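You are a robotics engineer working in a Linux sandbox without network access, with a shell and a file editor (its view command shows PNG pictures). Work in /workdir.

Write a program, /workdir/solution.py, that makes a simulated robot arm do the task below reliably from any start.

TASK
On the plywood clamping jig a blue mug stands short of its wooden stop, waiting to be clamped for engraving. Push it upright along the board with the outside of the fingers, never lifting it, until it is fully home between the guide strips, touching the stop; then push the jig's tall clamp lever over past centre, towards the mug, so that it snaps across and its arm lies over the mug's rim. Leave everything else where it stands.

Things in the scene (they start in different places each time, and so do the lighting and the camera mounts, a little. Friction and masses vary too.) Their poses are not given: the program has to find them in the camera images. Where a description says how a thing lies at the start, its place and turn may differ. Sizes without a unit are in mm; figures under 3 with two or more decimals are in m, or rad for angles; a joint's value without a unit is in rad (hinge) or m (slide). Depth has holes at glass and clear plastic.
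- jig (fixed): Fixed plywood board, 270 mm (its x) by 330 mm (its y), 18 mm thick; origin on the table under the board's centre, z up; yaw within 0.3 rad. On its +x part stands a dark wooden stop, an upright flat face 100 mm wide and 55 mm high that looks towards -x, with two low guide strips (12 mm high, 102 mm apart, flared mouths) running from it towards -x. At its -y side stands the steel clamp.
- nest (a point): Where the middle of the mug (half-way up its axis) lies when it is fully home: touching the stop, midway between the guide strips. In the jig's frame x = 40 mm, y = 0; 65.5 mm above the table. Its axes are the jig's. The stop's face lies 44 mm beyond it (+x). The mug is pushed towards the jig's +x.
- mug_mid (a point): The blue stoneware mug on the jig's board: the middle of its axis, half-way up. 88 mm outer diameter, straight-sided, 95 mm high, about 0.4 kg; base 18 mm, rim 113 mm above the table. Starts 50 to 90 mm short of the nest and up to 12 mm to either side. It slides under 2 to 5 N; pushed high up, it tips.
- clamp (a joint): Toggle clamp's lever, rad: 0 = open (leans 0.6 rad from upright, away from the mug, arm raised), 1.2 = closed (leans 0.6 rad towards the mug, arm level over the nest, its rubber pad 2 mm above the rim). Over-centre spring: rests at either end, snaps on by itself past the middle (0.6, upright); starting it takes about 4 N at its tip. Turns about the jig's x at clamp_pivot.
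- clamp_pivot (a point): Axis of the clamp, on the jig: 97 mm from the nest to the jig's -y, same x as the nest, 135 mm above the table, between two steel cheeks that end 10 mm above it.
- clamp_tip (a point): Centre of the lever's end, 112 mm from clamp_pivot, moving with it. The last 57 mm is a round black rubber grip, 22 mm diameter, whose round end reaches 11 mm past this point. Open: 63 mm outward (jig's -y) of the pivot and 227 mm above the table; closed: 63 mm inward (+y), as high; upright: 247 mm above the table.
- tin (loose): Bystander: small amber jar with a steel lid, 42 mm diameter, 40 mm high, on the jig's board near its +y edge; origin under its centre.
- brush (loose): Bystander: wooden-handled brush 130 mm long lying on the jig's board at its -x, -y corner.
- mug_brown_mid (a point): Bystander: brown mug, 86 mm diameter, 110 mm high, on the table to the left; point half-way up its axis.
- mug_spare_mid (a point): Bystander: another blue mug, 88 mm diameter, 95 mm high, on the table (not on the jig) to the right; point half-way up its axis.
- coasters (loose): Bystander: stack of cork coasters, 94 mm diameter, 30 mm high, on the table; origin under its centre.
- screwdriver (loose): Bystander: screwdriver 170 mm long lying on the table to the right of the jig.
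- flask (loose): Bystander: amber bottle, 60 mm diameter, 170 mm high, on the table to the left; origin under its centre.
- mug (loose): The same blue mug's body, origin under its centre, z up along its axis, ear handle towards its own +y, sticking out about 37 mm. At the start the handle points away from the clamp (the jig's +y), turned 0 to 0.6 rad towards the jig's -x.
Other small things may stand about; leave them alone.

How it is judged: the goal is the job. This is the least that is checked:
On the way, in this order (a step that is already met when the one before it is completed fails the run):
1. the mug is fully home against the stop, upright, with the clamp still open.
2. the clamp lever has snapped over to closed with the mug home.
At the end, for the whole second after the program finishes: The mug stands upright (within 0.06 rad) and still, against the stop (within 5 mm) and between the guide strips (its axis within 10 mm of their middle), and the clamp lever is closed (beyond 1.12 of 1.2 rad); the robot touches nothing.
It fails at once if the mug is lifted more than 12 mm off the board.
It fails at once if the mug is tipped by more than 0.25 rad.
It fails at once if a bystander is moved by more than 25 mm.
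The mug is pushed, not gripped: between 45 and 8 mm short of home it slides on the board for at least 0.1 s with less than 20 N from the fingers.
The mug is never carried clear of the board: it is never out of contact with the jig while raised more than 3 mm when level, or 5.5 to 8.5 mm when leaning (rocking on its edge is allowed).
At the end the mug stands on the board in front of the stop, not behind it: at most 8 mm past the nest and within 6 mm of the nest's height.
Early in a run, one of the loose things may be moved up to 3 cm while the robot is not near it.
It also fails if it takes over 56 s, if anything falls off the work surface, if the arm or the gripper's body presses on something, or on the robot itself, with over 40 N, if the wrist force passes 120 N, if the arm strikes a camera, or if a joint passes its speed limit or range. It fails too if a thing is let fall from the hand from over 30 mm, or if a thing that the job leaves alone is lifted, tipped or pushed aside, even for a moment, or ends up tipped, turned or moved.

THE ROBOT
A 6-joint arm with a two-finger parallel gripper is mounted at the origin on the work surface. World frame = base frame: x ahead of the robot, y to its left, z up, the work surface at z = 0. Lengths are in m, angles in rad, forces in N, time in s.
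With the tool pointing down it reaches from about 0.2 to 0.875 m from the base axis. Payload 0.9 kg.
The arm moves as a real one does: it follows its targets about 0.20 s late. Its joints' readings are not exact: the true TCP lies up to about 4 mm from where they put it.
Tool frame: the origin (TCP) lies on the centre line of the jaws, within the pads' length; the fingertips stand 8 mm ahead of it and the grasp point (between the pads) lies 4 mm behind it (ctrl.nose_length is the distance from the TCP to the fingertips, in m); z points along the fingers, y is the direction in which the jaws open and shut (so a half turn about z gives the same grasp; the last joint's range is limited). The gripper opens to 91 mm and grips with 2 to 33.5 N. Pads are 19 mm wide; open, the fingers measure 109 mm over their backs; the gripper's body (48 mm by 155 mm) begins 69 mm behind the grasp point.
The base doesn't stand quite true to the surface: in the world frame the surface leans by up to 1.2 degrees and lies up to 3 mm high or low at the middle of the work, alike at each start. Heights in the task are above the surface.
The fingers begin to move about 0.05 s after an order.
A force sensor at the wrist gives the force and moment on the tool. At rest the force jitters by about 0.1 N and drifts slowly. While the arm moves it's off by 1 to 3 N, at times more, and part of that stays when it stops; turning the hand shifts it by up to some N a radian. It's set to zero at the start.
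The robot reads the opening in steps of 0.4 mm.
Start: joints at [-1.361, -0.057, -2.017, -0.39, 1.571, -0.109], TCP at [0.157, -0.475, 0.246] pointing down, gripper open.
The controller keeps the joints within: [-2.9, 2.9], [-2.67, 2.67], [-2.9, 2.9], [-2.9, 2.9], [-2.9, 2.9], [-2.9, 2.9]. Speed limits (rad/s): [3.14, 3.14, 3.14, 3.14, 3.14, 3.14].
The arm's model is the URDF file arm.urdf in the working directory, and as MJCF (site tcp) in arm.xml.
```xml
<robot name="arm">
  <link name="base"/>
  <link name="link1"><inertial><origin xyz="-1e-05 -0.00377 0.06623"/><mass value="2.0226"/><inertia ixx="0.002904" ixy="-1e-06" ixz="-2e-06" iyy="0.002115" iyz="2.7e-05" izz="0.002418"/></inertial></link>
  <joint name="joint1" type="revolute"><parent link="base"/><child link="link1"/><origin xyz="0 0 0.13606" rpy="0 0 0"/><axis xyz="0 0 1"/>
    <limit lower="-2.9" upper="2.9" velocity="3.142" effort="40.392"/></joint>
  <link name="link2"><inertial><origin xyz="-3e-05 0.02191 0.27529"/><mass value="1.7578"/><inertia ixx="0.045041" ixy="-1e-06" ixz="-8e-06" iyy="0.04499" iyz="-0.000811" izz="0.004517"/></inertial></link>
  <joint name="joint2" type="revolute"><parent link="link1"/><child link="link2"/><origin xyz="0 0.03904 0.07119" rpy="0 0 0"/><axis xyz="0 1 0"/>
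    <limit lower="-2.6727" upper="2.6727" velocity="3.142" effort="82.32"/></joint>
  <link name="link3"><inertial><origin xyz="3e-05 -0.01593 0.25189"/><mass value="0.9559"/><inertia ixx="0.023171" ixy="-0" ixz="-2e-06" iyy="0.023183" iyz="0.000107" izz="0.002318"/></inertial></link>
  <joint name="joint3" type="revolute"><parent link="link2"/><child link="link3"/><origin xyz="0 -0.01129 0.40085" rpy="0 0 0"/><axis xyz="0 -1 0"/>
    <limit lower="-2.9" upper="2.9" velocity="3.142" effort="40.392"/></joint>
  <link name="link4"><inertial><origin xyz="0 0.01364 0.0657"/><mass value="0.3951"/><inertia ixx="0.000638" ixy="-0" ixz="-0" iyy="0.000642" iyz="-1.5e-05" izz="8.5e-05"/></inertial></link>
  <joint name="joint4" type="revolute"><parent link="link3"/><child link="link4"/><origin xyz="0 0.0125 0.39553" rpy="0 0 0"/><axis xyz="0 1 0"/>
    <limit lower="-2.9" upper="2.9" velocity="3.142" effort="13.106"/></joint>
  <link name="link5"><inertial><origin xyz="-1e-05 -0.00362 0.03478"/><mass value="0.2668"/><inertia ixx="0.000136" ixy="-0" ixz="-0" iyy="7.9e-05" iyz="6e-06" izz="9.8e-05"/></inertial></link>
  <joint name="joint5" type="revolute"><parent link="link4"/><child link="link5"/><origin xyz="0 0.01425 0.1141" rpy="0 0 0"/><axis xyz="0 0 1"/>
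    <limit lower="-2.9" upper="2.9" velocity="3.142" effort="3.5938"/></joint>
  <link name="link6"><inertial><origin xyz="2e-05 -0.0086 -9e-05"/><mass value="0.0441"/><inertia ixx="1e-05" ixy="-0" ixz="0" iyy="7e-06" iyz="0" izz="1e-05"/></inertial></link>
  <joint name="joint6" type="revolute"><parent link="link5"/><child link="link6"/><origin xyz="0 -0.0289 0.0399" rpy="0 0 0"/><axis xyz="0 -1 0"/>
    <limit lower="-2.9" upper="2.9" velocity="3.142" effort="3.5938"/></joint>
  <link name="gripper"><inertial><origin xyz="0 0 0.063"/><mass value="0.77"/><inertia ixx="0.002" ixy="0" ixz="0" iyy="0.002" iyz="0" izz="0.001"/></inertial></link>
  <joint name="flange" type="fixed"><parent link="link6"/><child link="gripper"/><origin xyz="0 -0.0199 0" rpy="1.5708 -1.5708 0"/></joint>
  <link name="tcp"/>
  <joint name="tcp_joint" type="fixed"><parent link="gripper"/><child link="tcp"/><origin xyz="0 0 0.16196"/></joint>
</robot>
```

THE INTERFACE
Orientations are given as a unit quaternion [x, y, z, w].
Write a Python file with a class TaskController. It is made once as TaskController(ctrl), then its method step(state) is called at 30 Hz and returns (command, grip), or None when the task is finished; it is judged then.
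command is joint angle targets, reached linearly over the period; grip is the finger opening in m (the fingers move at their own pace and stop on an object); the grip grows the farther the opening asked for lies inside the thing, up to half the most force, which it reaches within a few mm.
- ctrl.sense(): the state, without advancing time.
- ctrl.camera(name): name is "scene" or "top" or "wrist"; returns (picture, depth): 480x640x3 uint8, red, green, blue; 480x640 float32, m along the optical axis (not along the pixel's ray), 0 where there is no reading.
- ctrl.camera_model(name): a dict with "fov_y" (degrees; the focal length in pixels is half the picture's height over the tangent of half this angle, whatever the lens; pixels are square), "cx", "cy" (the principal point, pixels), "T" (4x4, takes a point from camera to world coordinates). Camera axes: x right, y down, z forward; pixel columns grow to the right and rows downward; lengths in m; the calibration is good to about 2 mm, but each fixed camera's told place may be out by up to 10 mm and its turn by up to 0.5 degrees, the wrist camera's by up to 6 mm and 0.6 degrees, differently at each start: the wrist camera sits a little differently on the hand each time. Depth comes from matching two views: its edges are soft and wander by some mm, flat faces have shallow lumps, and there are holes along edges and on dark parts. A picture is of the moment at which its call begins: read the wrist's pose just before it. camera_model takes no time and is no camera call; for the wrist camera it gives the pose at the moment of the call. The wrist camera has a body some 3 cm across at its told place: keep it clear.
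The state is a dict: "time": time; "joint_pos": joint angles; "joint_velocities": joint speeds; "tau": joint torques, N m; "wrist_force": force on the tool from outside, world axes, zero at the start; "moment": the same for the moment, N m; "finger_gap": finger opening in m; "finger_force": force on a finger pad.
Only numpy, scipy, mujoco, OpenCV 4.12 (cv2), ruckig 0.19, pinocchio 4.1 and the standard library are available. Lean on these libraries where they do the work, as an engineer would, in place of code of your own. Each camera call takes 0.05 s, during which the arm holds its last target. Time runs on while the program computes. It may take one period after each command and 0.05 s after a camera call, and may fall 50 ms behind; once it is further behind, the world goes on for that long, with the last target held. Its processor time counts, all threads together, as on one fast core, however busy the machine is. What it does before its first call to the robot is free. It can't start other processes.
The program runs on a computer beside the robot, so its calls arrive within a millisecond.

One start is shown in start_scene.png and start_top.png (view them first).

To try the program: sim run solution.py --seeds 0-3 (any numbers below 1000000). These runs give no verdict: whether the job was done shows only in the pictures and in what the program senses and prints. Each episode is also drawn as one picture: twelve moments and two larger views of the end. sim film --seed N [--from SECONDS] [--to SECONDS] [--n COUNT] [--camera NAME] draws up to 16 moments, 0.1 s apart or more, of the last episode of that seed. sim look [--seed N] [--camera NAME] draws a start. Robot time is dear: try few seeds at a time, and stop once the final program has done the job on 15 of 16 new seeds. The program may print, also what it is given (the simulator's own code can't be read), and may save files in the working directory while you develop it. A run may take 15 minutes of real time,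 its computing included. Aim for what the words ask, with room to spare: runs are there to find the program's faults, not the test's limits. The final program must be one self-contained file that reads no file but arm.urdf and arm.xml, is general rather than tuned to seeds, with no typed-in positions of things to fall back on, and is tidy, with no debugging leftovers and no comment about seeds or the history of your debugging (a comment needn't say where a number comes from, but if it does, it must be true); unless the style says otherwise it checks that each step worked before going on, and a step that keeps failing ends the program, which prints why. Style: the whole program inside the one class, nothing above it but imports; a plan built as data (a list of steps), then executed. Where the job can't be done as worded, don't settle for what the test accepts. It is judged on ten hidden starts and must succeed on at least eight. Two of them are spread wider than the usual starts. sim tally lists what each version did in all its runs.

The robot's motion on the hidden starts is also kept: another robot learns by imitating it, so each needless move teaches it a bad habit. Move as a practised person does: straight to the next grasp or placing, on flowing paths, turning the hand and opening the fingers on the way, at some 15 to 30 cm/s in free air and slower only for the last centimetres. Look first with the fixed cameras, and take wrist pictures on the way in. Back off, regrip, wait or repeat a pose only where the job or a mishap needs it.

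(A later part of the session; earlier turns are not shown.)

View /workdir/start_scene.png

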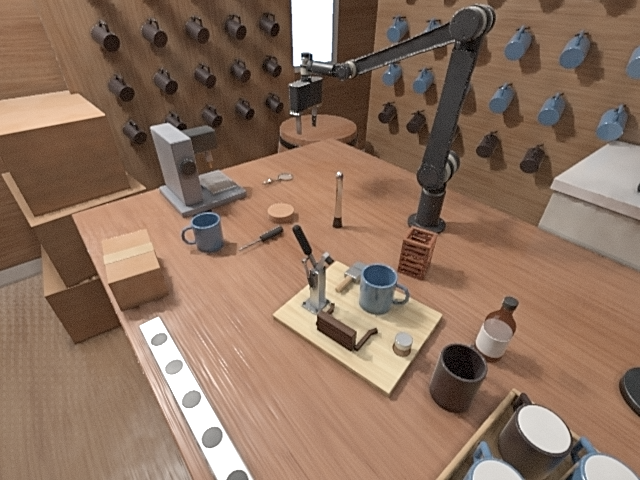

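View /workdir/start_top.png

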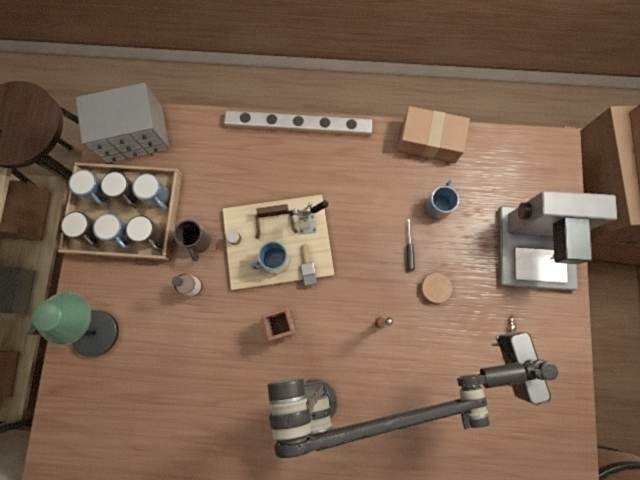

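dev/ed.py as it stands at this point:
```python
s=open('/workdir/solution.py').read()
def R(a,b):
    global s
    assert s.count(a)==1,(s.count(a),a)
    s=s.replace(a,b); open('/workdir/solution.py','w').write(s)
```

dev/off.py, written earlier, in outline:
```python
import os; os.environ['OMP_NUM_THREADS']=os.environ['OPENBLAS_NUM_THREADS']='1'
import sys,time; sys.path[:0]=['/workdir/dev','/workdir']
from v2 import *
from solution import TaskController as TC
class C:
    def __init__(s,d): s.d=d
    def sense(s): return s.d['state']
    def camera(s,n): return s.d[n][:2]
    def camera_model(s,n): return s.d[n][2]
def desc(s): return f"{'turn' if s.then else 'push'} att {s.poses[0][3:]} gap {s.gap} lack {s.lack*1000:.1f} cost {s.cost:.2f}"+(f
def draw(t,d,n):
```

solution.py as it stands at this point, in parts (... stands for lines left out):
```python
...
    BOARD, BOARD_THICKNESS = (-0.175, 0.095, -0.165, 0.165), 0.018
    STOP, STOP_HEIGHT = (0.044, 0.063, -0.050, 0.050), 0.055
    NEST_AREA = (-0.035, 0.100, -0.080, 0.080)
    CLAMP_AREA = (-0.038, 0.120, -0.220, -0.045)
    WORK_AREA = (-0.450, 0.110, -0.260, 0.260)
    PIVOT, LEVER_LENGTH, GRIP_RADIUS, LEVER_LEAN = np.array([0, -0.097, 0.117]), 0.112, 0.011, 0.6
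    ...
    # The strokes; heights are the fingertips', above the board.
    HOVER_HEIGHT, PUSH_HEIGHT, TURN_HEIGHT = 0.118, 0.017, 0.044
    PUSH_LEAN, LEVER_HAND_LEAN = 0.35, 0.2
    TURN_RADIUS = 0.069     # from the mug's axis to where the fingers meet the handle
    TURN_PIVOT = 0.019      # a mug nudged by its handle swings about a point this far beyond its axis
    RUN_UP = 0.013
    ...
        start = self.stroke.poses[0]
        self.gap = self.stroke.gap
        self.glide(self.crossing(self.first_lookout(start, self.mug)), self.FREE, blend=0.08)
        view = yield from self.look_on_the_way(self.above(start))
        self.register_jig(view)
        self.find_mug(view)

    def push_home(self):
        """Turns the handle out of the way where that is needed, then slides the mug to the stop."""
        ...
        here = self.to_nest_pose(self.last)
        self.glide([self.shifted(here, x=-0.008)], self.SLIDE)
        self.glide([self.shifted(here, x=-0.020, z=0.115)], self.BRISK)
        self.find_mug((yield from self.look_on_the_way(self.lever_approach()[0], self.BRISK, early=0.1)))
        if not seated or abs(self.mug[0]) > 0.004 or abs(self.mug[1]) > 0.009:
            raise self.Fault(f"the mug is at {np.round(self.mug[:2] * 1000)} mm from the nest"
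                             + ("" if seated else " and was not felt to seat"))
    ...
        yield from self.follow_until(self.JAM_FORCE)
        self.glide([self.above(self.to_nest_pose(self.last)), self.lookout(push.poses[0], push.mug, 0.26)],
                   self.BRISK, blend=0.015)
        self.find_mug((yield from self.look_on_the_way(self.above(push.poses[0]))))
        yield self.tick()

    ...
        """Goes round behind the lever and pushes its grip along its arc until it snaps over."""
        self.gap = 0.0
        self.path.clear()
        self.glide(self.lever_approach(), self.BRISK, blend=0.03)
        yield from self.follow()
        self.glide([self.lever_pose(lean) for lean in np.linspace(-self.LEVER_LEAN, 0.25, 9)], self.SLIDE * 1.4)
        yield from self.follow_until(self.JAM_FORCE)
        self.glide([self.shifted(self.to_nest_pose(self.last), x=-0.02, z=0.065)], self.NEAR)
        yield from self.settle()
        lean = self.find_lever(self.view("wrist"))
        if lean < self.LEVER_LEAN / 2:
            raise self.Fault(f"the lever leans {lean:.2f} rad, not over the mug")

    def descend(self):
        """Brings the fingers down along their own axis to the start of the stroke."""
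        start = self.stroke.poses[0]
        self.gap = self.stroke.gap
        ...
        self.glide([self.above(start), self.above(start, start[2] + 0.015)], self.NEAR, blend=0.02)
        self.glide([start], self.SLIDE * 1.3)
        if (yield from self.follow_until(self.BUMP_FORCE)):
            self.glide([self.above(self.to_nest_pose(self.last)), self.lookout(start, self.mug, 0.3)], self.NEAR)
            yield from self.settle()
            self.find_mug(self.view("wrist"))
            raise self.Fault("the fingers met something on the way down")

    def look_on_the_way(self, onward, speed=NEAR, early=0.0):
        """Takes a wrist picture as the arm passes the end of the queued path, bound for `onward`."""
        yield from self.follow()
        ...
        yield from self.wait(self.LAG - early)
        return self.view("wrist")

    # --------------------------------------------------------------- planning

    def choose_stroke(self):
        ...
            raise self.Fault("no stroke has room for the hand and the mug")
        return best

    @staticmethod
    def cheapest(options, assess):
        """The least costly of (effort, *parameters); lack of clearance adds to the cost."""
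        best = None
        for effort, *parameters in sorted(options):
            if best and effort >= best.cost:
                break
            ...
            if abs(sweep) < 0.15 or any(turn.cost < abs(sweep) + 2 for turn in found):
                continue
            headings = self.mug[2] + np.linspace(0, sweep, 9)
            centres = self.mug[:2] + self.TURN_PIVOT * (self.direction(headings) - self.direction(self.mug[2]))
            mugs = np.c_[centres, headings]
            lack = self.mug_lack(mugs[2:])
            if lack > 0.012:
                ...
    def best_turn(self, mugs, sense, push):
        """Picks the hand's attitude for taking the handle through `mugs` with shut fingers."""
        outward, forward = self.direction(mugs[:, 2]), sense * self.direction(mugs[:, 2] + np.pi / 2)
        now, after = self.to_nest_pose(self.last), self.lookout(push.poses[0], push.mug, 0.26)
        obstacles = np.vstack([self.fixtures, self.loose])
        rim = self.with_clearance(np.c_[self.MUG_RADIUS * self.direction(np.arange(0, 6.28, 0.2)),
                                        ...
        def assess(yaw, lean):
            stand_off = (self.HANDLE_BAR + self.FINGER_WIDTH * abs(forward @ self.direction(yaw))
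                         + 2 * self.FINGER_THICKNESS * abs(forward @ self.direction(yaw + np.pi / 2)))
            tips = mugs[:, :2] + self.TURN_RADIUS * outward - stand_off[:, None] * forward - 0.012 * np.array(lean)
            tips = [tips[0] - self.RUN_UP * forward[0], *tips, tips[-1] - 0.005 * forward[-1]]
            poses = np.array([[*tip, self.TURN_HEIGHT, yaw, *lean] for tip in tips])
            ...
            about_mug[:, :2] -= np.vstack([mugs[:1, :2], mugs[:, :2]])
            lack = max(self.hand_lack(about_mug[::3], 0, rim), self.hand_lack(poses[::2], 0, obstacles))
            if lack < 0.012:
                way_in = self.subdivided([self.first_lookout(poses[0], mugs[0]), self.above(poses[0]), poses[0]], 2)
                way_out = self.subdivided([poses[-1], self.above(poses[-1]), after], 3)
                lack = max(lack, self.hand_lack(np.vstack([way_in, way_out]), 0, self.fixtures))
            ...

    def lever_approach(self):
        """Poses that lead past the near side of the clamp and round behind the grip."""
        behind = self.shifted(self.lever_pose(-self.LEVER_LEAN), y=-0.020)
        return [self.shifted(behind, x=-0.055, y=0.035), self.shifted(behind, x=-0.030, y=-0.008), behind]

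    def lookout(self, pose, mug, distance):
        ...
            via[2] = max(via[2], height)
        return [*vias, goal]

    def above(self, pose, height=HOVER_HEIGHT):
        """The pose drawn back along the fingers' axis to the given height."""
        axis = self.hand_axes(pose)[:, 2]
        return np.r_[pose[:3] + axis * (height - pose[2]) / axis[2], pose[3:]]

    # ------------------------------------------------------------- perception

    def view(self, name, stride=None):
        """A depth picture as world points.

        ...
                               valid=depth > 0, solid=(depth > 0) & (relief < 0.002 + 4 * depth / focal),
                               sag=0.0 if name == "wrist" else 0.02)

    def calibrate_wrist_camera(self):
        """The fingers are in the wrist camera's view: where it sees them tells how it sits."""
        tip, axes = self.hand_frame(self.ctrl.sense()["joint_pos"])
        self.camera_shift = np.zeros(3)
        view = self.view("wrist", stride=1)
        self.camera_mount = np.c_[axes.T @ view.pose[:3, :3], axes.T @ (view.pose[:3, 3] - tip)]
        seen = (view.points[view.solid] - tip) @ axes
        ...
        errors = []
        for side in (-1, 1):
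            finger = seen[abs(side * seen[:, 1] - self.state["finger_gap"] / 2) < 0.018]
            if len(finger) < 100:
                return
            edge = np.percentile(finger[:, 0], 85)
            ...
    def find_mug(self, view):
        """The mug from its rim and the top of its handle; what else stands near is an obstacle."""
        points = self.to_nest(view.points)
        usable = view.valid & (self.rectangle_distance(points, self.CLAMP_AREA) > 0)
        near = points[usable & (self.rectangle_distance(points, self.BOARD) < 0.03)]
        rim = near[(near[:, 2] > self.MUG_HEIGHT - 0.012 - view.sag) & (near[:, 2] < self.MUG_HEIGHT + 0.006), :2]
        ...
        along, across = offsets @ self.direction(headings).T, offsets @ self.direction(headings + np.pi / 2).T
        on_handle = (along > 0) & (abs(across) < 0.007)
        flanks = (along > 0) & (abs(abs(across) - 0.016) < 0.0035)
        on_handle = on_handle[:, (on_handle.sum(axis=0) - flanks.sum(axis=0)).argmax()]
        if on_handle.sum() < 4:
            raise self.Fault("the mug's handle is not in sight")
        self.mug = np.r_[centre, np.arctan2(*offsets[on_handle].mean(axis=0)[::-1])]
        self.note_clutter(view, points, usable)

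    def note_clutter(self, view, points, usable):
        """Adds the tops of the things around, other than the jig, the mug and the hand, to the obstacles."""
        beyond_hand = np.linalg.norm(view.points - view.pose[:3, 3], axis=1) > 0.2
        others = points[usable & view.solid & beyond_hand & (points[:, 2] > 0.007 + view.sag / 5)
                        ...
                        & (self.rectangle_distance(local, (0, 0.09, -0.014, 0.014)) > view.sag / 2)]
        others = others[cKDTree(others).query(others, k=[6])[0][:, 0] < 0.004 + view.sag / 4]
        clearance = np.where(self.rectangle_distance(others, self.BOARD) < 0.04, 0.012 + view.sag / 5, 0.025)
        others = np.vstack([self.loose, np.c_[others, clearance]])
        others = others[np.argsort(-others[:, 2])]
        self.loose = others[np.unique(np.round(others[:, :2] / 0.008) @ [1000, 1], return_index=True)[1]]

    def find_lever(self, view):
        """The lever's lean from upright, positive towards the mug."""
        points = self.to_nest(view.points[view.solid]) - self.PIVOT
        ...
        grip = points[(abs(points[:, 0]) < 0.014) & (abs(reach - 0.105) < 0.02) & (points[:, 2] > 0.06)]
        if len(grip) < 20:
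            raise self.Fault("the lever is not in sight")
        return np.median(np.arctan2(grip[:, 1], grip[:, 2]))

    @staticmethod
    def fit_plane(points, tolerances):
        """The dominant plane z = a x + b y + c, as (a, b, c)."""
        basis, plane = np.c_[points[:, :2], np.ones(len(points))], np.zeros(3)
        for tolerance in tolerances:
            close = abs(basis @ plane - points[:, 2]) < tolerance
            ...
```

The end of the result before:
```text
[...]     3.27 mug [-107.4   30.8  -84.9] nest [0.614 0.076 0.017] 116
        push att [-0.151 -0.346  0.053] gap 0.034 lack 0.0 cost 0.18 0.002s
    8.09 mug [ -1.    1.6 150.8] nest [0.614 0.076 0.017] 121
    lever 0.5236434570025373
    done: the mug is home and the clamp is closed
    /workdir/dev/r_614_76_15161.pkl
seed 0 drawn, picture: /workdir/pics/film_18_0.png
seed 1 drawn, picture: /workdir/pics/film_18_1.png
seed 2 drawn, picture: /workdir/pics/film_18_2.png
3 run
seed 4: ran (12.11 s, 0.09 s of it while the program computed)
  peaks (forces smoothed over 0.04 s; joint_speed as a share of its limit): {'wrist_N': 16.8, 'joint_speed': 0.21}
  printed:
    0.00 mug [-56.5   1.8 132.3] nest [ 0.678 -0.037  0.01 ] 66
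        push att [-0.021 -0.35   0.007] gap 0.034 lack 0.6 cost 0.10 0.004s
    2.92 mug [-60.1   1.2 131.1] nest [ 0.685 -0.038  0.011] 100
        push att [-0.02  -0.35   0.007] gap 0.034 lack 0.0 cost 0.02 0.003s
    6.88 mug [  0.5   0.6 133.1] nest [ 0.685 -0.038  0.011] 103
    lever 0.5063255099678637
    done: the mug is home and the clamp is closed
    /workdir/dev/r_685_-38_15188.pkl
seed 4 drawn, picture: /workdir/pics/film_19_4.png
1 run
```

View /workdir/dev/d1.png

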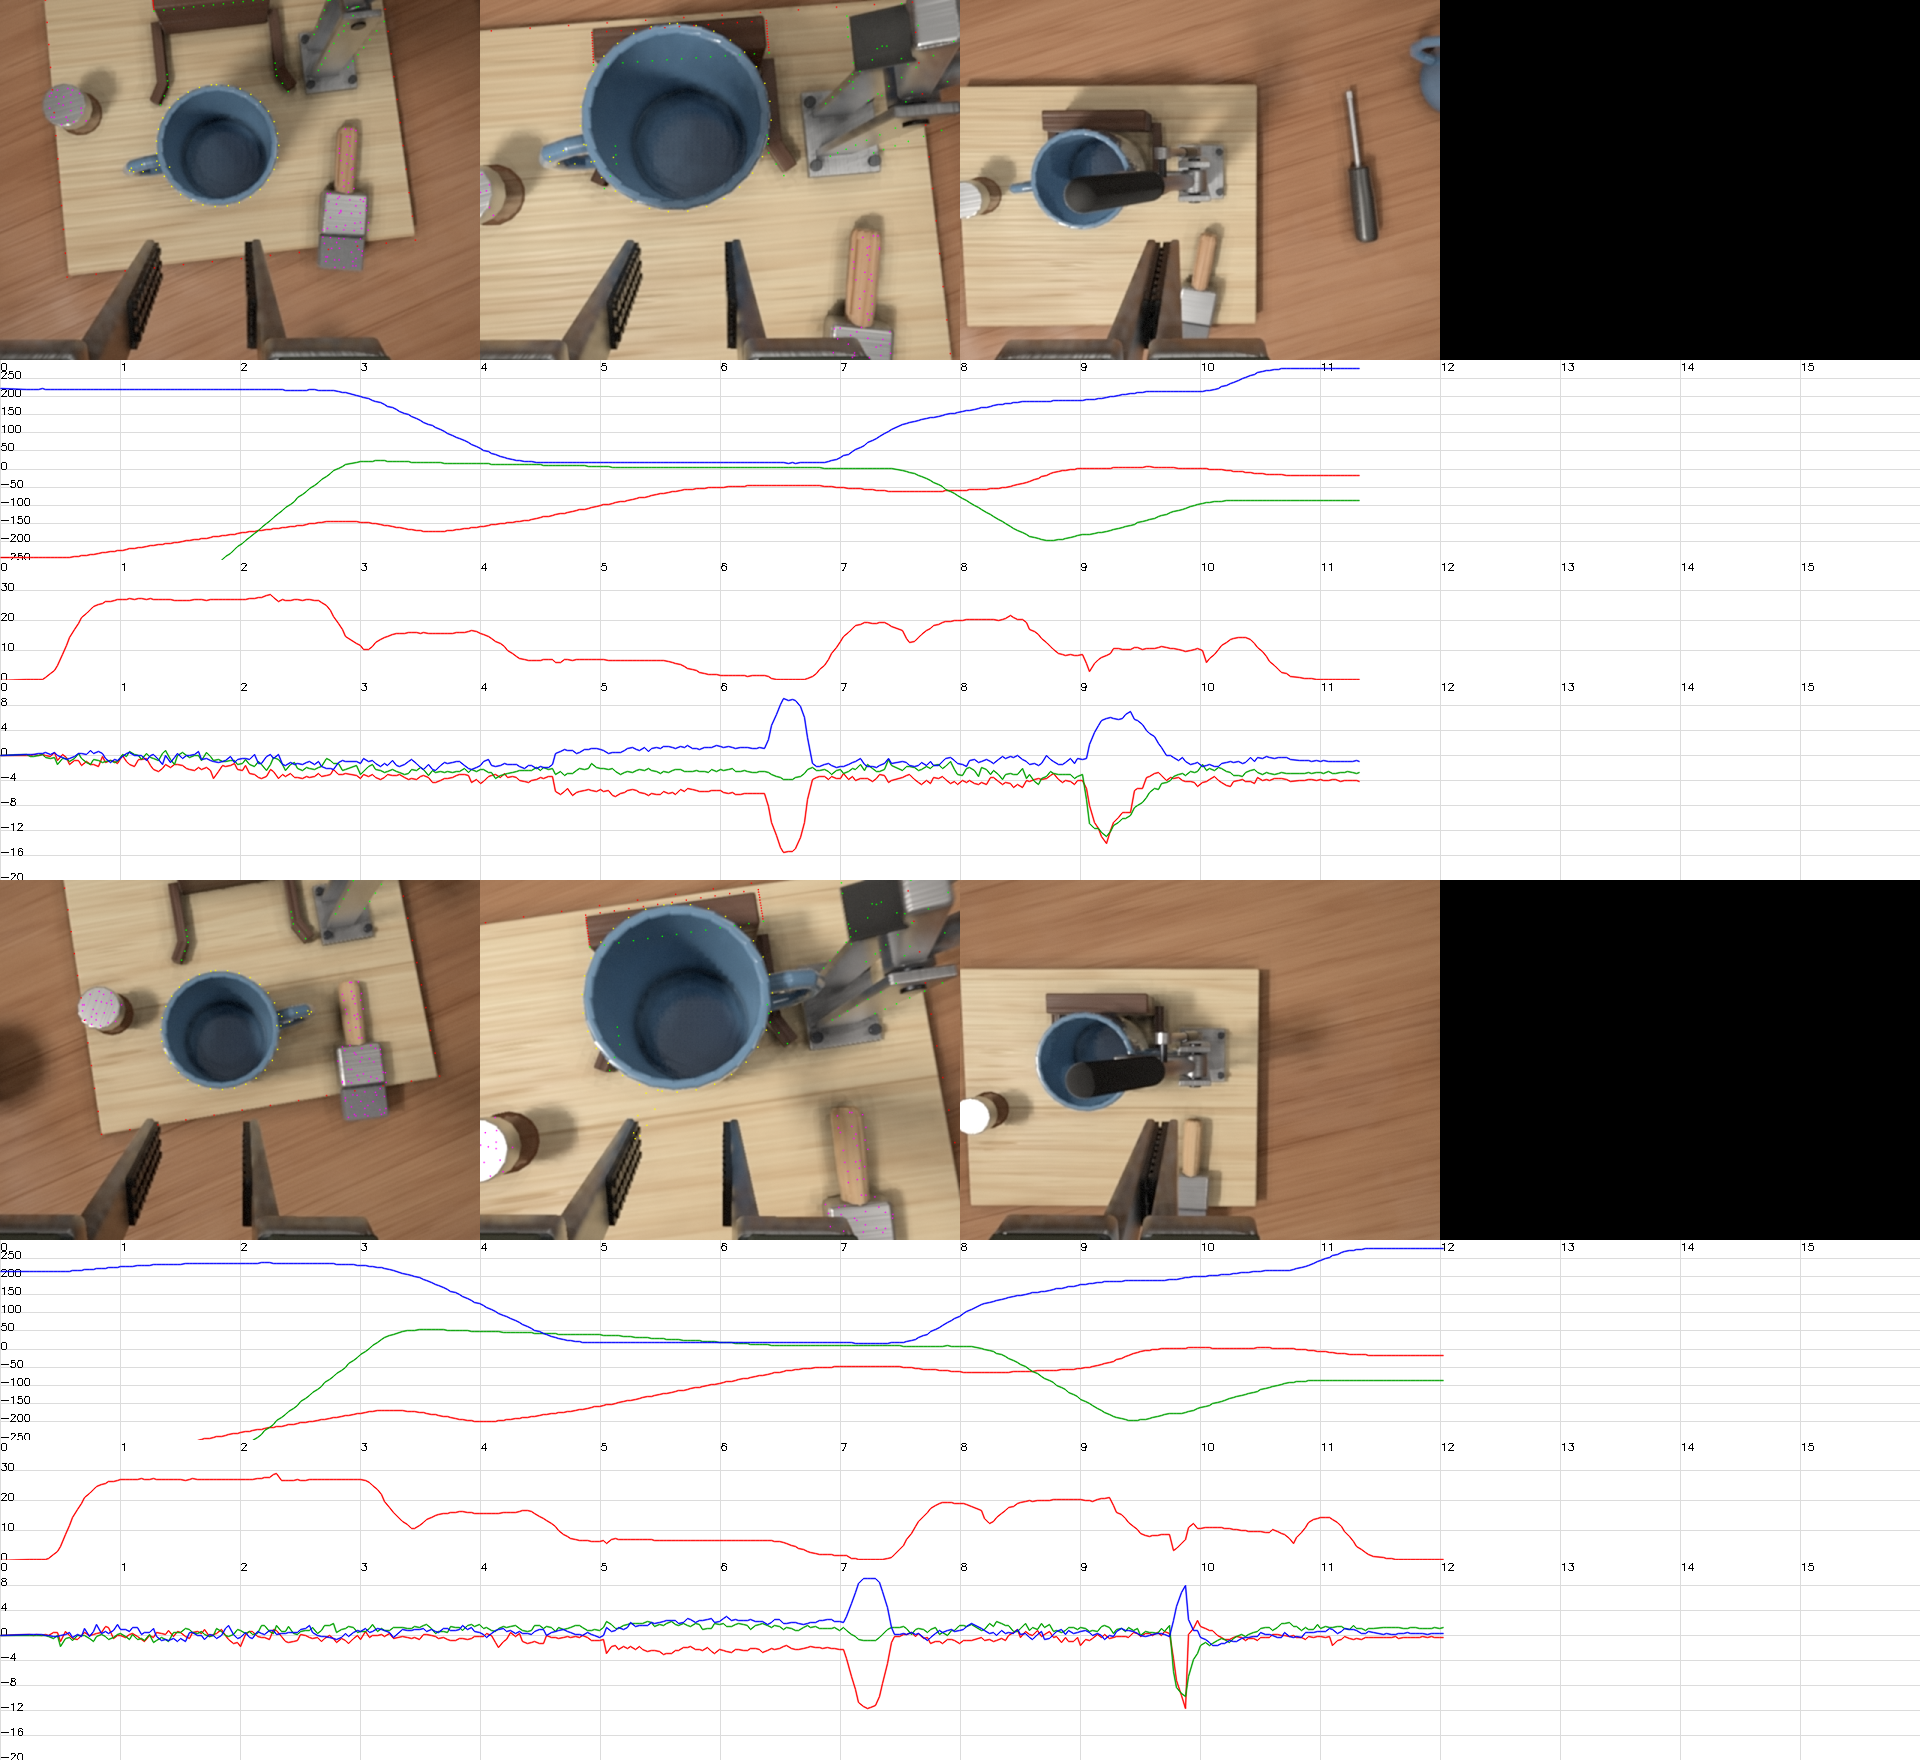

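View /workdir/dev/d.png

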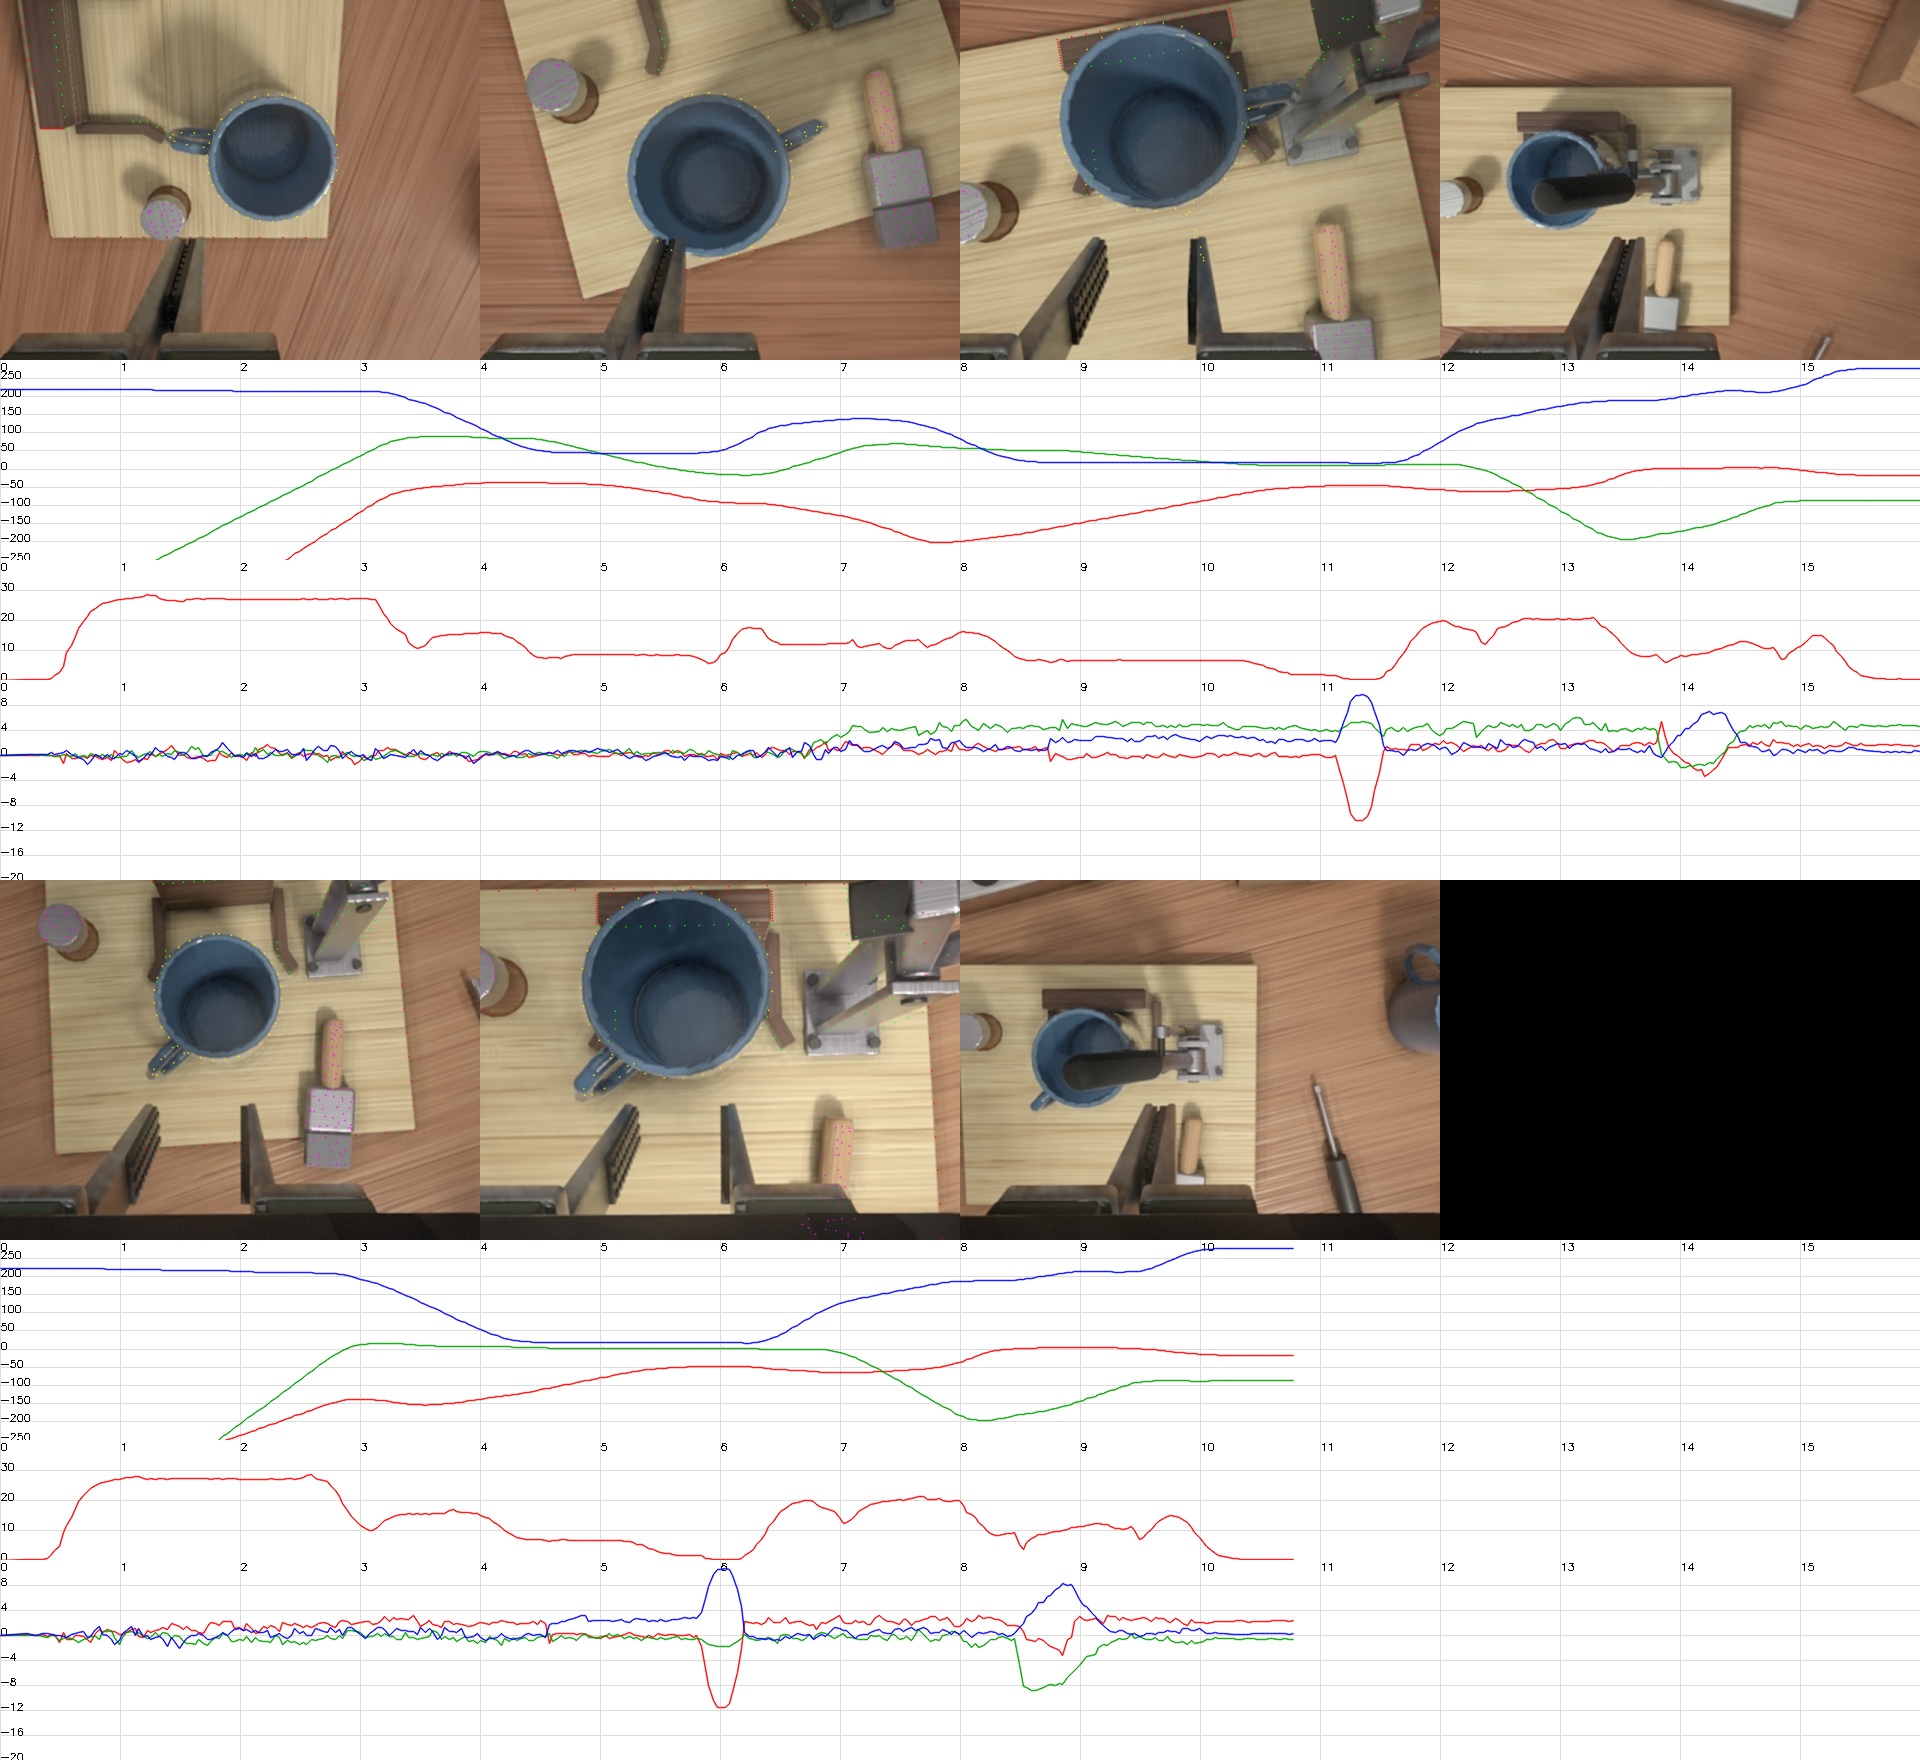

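```bash
cd /workdir; python3 - <<'E'
import sys; sys.path.insert(0,'dev')
import ed
from ed import R
def between(a,b,new):
    s=ed.s; i=s.index(a); j=s.index(b,i); R(s[i:j],new)
# vertical entries
between('    def above(self','    # ------------------------------------------------------------- perception','''    @staticmethod
    def above(pose, height=HOVER_HEIGHT):
        return np.r_[pose[:2], height, pose[3:]]

''')
R("down along their own axis to the start","down to the start")
R('''            self.glide([self.above(self.to_nest_pose(self.last)), self.lookout(start, self.mug, 0.3)], self.NEAR)
            yield from self.settle()
            self.find_mug(self.view("wrist"))
''','''            yield from self.take_stock()
''')
R('''        view = yield from self.look_on_the_way(self.above(start))
        self.register_jig(view)
        self.find_mug(view)
''','''        yield from self.look_on_the_way(self.above(start), with_jig=True)
''')
R("self.find_mug((yield from self.look_on_the_way(self.lever_approach()[0], self.BRISK, early=0.1)))","yield from self.look_on_the_way(self.lever_approach()[0], self.BRISK, early=0.1)")
R("self.find_mug((yield from self.look_on_the_way(self.above(push.poses[0]))))","yield from self.look_on_the_way(self.above(push.poses[0]))")
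between('    def look_on_the_way','    # --------------------------------------------------------------- planning','''    def look_on_the_way(self, onward, speed=NEAR, early=0.0, with_jig=False):
        """Finds the mug as the arm passes the end of the queued path, bound for `onward`."""
        yield from self.follow()
        self.glide([onward], speed)
        yield from self.wait(self.LAG - early)
        view = self.view("wrist")
        try:
            if with_jig:
                self.register_jig(view)
            self.find_mug(view)
        except self.Fault as fault:
            print(f"looking again: {fault}")
            yield from self.take_stock()

    def take_stock(self):
        """After a mishap: rises to where the whole board is in view and finds jig and mug afresh."""
        self.path.clear()
        here = self.to_nest_pose(self.last)
        overview = self.lookout(np.array([0, 0, 0, 0, -self.PUSH_LEAN, 0]), self.mug, 0.38)
        self.glide([self.above(here, max(here[2], self.HOVER_HEIGHT + 0.02)), overview], self.NEAR, blend=0.02)
        yield from self.settle()
        view = self.view("wrist")
        self.register_jig(view)
        self.find_mug(view)

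''')
R("abs(self.mug[0]) > 0.004","self.mug[0] < -0.004")
R("if lean < self.LEVER_LEAN / 2:","if lean < self.LEVER_LEAN - 0.07:")
R("return np.median(np.arctan2(grip[:, 1], grip[:, 2]))","seen = np.median(np.arctan2(grip[:, 1], grip[:, 2]))     # of the grip's upper side\n        return seen + np.sign(seen) * 0.8 * self.GRIP_RADIUS / self.LEVER_LENGTH")
# lever approach
R('''        behind = self.shifted(self.lever_pose(-self.LEVER_LEAN), y=-0.020)
        return [self.shifted(behind, x=-0.055, y=0.035), self.shifted(behind, x=-0.030, y=-0.008), behind]''','''        touch = self.lever_pose(-self.LEVER_LEAN)
        return [self.shifted(touch, x=-0.050, y=0.010), self.shifted(touch, x=-0.028, y=-0.030),
                self.shifted(touch, y=-0.027)]''')
R("self.glide(self.lever_approach(), self.BRISK, blend=0.03)\n        yield from self.follow()\n","self.glide(self.lever_approach(), self.BRISK, blend=0.03)\n        self.glide([self.lever_pose(-self.LEVER_LEAN)], self.SLIDE)\n        yield from self.follow()\n")
# turn model
between('    TURN_RADIUS =','    RUN_UP','''    TURN_RADIUS = 0.072     # from the mug's axis to where the fingers meet the handle
    TURN_ROLL = 0.007       # they roll inwards along the handle by this much per radian
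    TURN_PIVOT, TURN_SLANT = 0.020, 0.4     # the mug swings about a point beyond its axis and to one side
''')
R('''            centres = self.mug[:2] + self.TURN_PIVOT * (self.direction(headings) - self.direction(self.mug[2]))
            mugs = np.c_[centres, headings]''','''            swing = self.TURN_PIVOT * self.direction(headings - np.sign(sweep) * self.TURN_SLANT)
            mugs = np.c_[self.mug[:2] + swing - swing[0], headings]''')
R('''        now, after = ''','''        radius = self.TURN_RADIUS - self.TURN_ROLL * np.minimum(abs(mugs[:, 2:] - mugs[0, 2]), 1.5)
        now, after = ''')
R("self.TURN_RADIUS * outward","radius * outward")
R('''                way_in = self.subdivided([self.first_lookout(poses[0], mugs[0]), self.above(poses[0]), poses[0]], 2)''','''                arrived = np.linalg.norm((now - poses[0])[:3]) < 0.3
                way_in = self.subdivided([now if arrived else self.first_lookout(poses[0], mugs[0]),
                                          self.above(poses[0]), poses[0]], 3)''')
# mug finding
R("CLAMP_AREA = (-0.038, 0.120, -0.220, -0.045)","CLAMP_AREA = (-0.038, 0.120, -0.220, -0.076)")
R('''        usable = view.valid & (self''','''        usable = (view.valid if view.sag else view.solid) & (self''')
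R('''        on_handle = on_handle[:, (on_handle.sum(axis=0) - flanks.sum(axis=0)).argmax()]
        if on_handle.sum() < 4:
            raise self.Fault("the mug's handle is not in sight")
        self.mug = np.r_[centre, np.arctan2(*offsets[on_handle].mean(axis=0)[::-1])]''','''        ridge = on_handle.sum(axis=0) - flanks.sum(axis=0)
        if ridge.max() < (3 if view.sag else 15):
            raise self.Fault("the mug's handle is not in sight")
        self.mug = np.r_[centre, np.arctan2(*offsets[on_handle[:, ridge.argmax()]].mean(axis=0)[::-1])]''')
R('''"""Adds the tops of the things around, other than the jig, the mug and the hand, to the obstacles."""''','''"""Updates the obstacles: the tops of the things around, other than the jig, the mug and the hand."""''')
R('''        others = np.vstack([self.loose, np.c_[others, clearance]])
''','''        others = np.vstack([self.loose[~self.in_plain_sight(view, self.loose)], np.c_[others, clearance]])
''')
R('''    def find_lever''','''    def in_plain_sight(self, view, points):
        """Which of these nest-frame points the view shows, neither hidden nor out of the picture."""
        camera = np.linalg.inv(self.nest) @ view.pose
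        local = (points[:, :3] - camera[:3, 3]) @ camera[:3, :3]
        pixels = np.round(local[:, :2] / np.maximum(local[:, 2:], 1e-3) * view.focal + view.centre).astype(int)
        inside = ((pixels >= 0) & (pixels < view.depth.shape[::-1])).all(axis=1)
        return inside & (view.depth[tuple((pixels * inside[:, None]).T[::-1])] > local[:, 2] - 0.015)

    def find_lever''')
between('    def view(self','    def calibrate','''    def view(self, name):
        """A depth picture as world points.

        `solid` leaves out the smear along depth edges; `sag` is how much too low thin things may read.
        """
        lens = self.ctrl.camera_model(name)
        depth = self.ctrl.camera(name)[1]
        pose, centre = np.array(lens["T"]), np.array([lens["cx"], lens["cy"]])
        focal = depth.shape[0] / 2 / np.tan(np.radians(lens["fov_y"]) / 2)
        stride, sag = 1, 0.02
        if name == "wrist":
            stride, sag = 2, 0.0
            pose[:3, 3] += pose[:3, :3] @ self.camera_shift
        window = np.ones((3, 3), np.uint8)
        relief = cv2.dilate(depth, window) - cv2.erode(np.where(depth > 0, depth, np.float32(9)), window)
        rows, columns = np.mgrid[:depth.shape[0]:stride, :depth.shape[1]:stride].reshape(2, -1)
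        ranges = depth[rows, columns]
        local = np.c_[(np.c_[columns, rows] - centre) / focal, np.ones(len(rows))] * ranges[:, None]
        return SimpleNamespace(points=local @ pose[:3, :3].T + pose[:3, 3], valid=ranges > 0,
                               solid=(ranges > 0) & (relief[rows, columns] < 0.002 + 4 * ranges / focal),
                               sag=sag, pose=pose, depth=depth, focal=focal, centre=centre)

''')
R('self.view("wrist", stride=1)','self.view("wrist")')
R("len(finger) < 100","len(finger) < 40")
E
cat > dev/replay.py <<'E'
from off import *
import solution,re
src=open('/workdir/solution.py').read().replace("        if ridge.max() <","        print('   ring',score,'ridge',ridge.max(),end=' ')\n        if ridge.max() <"); ns={}; exec(src,ns); TC=ns['TaskController']
for f in sorted(glob.glob('/workdir/dev/r_*')):
    tr,pics,nest=pickle.load(open(f,'rb')); d={**pics[0],**pics[1]}; c=C(d); t=TC(c); t.step(tr[0][0]); print(f,t.camera_shift*1e3,pics[1]['est'][3]*1e3)
    for k,p in enumerate(pics[2:]):
        c.d=p; v=t.view('wrist')
        if 'est' not in p: print('   lever',t.find_lever(v)); continue
        if k==0: t.register_jig(v)
        t.find_mug(v); print(np.round(t.mug*[1e3,1e3,57.3],1),np.round(p['est'][1]*[1e3,1e3,57.3],1),len(t.loose))
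E
python3 dev/replay.py
cat > dev/mc.py <<'E'
from off import *
t=TC(C(D[2])); t.step(D[2]['state']); rng=np.random.default_rng(0)
brush=np.array([(x,y,.02 if x<-.13 else .014,.012) for x in np.arange(-.2,-.068,.008) for y in np.arange(-.12,-.07,.008) if x<-.13 or abs(y+.093)<.012])
n=0;bad=0;T=[];nt=0;mid=0
while n<300:
    m=np.array([rng.uniform(-.115,-.05),rng.uniform(-.02,.065),rng.uniform(-np.pi,np.pi)]); c=np.array([rng.uniform(-.11,.06),rng.uniform(.12,.14)])
    t.loose=np.vstack([brush,np.c_[c+.02*t.direction(np.arange(0,6.28,.4)),np.full((16,2),[.04,.012])]]); t.mug=m
    if t.mug_lack(m[None])>.002: continue
    n+=1; t0=time.process_time()
    try:
        s=t.choose_stroke(); nt+=bool(s.then); l=max(s.lack,s.then.lack if s.then else 0)
        if l>.005: mid+=1; print(np.round(m*[1e3,1e3,57.3]),np.round(c*1e3),desc(s))
    except t.Fault: bad+=1; print('FAIL',np.round(m*[1e3,1e3,57.3]),np.round(c*1e3))
    T.append(time.process_time()-t0)
print(n,bad,mid,nt,np.percentile(T,[50,75,90,100]))
E
python3 dev/mc.py
```

```text
   ring 118.0 ridge 20 /workdir/dev/r_559_18_15158.pkl [-1.991 -3.186 -0.914] [-1.924 -3.207 -0.92 ]
   ring 137.0 ridge 69 [-79.9   7.   95.8] [-79.7   6.7  95.8] 109
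   ring 177.0 ridge 168 [ 1.6  1.6 98.5] [ 2.   1.7 98.9] 111
   lever 0.5864783899305248
   ring 123.0 ridge 21 /workdir/dev/r_614_45_14914.pkl [-0.127  0.284  0.081] [-0.123  0.288  0.082]
   ring 115.0 ridge 78 [-92.4  32.3 -12. ] [-92.6  32.5 -12. ] 109
   ring 170.0 ridge 158 [-97.9  68.7 116.2] [-97.7  68.8 116.2] 111
   ring 161.0 ridge 222 [ -0.7  -0.1 112.9] [ -0.5   0.1 112.8] 112
   ring 165.0 ridge 209 [ -0.9  -0.6 112.8] [ -0.7  -0.4 112.9] 112
   ring 171.0 ridge 216 [ -0.8  -0.6 113.2] [ -0.7  -0.3 113.1] 112
   ring 112.0 ridge 17 /workdir/dev/r_614_76_15161.pkl [-1.101 -4.068 -1.166] [-1.158 -4.04  -1.157]
   ring 128.0 ridge 66 [-107.3   30.4  -84.7] [-107.4   30.8  -84.9] 110
   ring 171.0 ridge 187 [ -1.1   1.2 -86.7] [ -1.    1.6 150.8] 111
   lever 0.6003050606121667
   ring 123.0 ridge 21 /workdir/dev/r_615_44_15091.pkl [-0.127  0.284  0.081] [-0.123  0.288  0.082]
   ring 135.0 ridge 84 [-93.   32.3 -12.1] [-93.1  32.6 -11.9] 98
   ring 166.0 ridge 159 [-94.1  67.7 101.6] [-93.9  67.6 101.7] 110
   ring 178.0 ridge 188 [-0.6  0.8 98.3] [-0.3  0.9 98.5] 115
   lever 0.6005816378439366
   ring 117.0 ridge 20 /workdir/dev/r_658_46_15164.pkl [ 3.991 -2.044 -0.582] [ 4.007 -2.025 -0.576]
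   ring 142.0 ridge 87 [-109.5   64.6   -7. ] [-109.6   64.9   -6.9] 81
   ring 159.0 ridge 133 [-116.7   42.9  -80.7] [-116.6   42.8  -80.9] 103
   ring 179.0 ridge 190 [ -0.3   0.6 -86.5] [  -0.1    0.6 -172.4] 105
   lever 0.5967002628536067
   ring 107.0 ridge 15 /workdir/dev/r_685_-38_15188.pkl [-0.265  0.837  0.239] [-0.36   0.87   0.249]
   ring 144.0 ridge 87 [-60.1   1.2 131.2] [-60.1   1.2 131.1] 101
   ring 180.0 ridge 211 [  0.3   0.5 133. ] [  0.5   0.6 133.1] 103
   lever 0.5849446812990762
[-104.   53.   15.] [-59. 128.] turn att [ 0.  -0.2  0. ] gap 0.0 lack 6.5 cost 8.35 -> [-107.906   24.716  -77.928] push att [-0.151 -0.346  0.053] gap 0.034 lack 0.0 cost 0.14
[-102.   25.    8.] [-95. 140.] turn att [-1.047 -0.141  0.141] gap 0.0 lack 8.4 cost 11.48 -> [-107.99    -2.079  -77.928] push att [ 0.028 -0.35  -0.01 ] gap 0.034 lack 0.0 cost 0.02
[ -76.   62. -154.] [-25. 135.] push att [-0.51  -0.305  0.171] gap 0.044 lack 5.1 cost 4.21
FAIL [-90. -14.  -9.] [-37. 128.]
FAIL [-62.  30.  -8.] [-66. 121.]
[-68. -13. -53.] [-22. 129.] push att [ 0.12  -0.347 -0.042] gap 0.034 lack 11.1 cost 13.80
FAIL [-60.  21.  -9.] [-66. 123.]
[-92.  29.  10.] [-50. 133.] turn att [ 0.    -0.141  0.141] gap 0.0 lack 9.4 cost 13.92 -> [-109.905   -1.773 -117.465] push att [ 0.012 -0.35  -0.004] gap 0.034 lack 0.7 cost 0.07
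[-71.  27. -41.] [ -4. 132.] turn att [1.571 0.283 0.283] gap 0.0 lack 8.2 cost 12.15 -> [-78.663  17.136 -77.928] push att [-0.117 -0.348  0.041] gap 0.034 lack 0.0 cost 0.14
[-102.   17.    4.] [-77. 136.] turn att [-1.571 -0.141  0.141] gap 0.0 lack 7.6 cost 10.96 -> [-121.591   43.095  114.6  ] push att [-0.192 -0.344  0.067] gap 0.034 lack 0.0 cost 0.24
FAIL [-67.  25. -13.] [-72. 135.]
[-105.   -1.  -17.] [ 35. 133.] turn att [ 0.    -0.141  0.141] gap 0.0 lack 10.3 cost 15.63 -> [-109.619   28.772   80.22 ] push att [-0.148 -0.346  0.051] gap 0.034 lack 0.0 cost 0.17
[-97.  28.  53.] [-76. 121.] push att [-0.164 -0.345  0.057] gap 0.034 lack 11.4 cost 14.68
FAIL [-91.  -2. -33.] [-35. 140.]
[-101.   33.   -1.] [-78. 138.] turn att [-1.571 -0.2    0.   ] gap 0.0 lack 5.2 cost 7.40 -> [-121.515    5.854 -117.465] push att [-0.034 -0.35   0.012] gap 0.034 lack 0.0 cost 0.03
FAIL [-82. -13. -18.] [-60. 131.]
FAIL [-93. -20.  -6.] [ -7. 122.]
[-97.  40.  16.] [-35. 133.] turn att [-0.524  0.141  0.141] gap 0.0 lack 5.2 cost 6.81 -> [-106.049   59.131   80.22 ] push att [-0.347 -0.329  0.119] gap 0.044 lack 0.0 cost 0.49
FAIL [-59. -13. -42.] [-82. 128.]
FAIL [-76.  -7. -48.] [ 36. 129.]
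[-84.  27. -41.] [ 18. 134.] turn att [-1.571 -0.141  0.141] gap 0.0 lack 7.6 cost 10.24 -> [-105.146   13.263 -117.465] push att [-0.093 -0.348  0.033] gap 0.034 lack 0.0 cost 0.07
[-83.   8. -55.] [ 53. 123.] push att [-0.085 -0.349  0.03 ] gap 0.034 lack 9.7 cost 10.54
[-80. -14. -55.] [-14. 140.] push att [ 0.106 -0.348 -0.037] gap 0.034 lack 9.7 cost 10.49
[-61.  26.  57.] [-48. 124.] push att [-0.259 -0.338  0.09 ] gap 0.044 lack 8.5 cost 8.36
[-96.  20. -48.] [-70. 122.] turn att [ 0.    -0.141  0.141] gap 0.0 lack 8.3 cost 10.18 -> [-102.218   11.728  -77.928] push att [-0.072 -0.349  0.025] gap 0.034 lack 0.0 cost 0.06
[-100.   -5.  -40.] [  5. 120.] turn att [-1.047 -0.141  0.141] gap 0.0 lack 8.8 cost 13.45 -> [-109.425   32.598  114.6  ] push att [-0.166 -0.345  0.058] gap 0.034 lack 0.0 cost 0.20
FAIL [-52.  18. -34.] [-10. 134.]
FAIL [-58.   4. -34.] [-24. 139.]
[ -72.   62. -157.] [ 19. 125.] push att [-0.515 -0.305  0.172] gap 0.044 lack 7.8 cost 8.08
FAIL [-106.  -20.  -33.] [-36. 131.]
[-84.  27. -20.] [-101.  126.] turn att [-1.047 -0.141  0.141] gap 0.0 lack 10.9 cost 16.98 -> [-105.966    6.27  -117.465] push att [-0.044 -0.35   0.015] gap 0.034 lack 0.0 cost 0.03
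[-71.  41.  15.] [-31. 139.] turn att [-1.571 -0.141  0.141] gap 0.0 lack 7.6 cost 11.25 -> [ -88.652    8.284 -117.465] push att [-0.077 -0.349  0.027] gap 0.034 lack 0.0 cost 0.06
FAIL [-72.  -2. -37.] [-55. 125.]
[-110.   63.   26.] [-53. 137.] turn att [-1.571  0.     0.   ] gap 0.0 lack 8.0 cost 11.39 -> [-111.832   31.227  -77.928] push att [-0.147 -0.346  0.051] gap 0.034 lack 0.0 cost 0.17
[-76.  56.  12.] [-31. 135.] turn att [-1.571 -0.2    0.   ] gap 0.0 lack 5.8 cost 8.41 -> [ -94.143   24.475 -117.465] push att [-0.15  -0.346  0.052] gap 0.034 lack 0.0 cost 0.17
[-108.  -17.  -55.] [ 32. 129.] push att [ 0.116 -0.348 -0.04 ] gap 0.034 lack 9.9 cost 11.00
[-108.   -5.  -32.] [-68. 125.] turn att [-1.047 -0.141  0.141] gap 0.0 lack 5.1 cost 9.24 -> [-108.433   27.994   80.22 ] push att [-0.238 -0.34   0.083] gap 0.044 lack 2.6 cost 1.08
[-79. -18. -54.] [-109.  126.] push att [ 0.137 -0.347 -0.048] gap 0.034 lack 10.0 cost 11.36
FAIL [-90. -19. -19.] [-64. 140.]
FAIL [-63.  -9. -46.] [  0. 127.]
300 15 25 77 [0.01  0.051 0.234 0.4  ]
```

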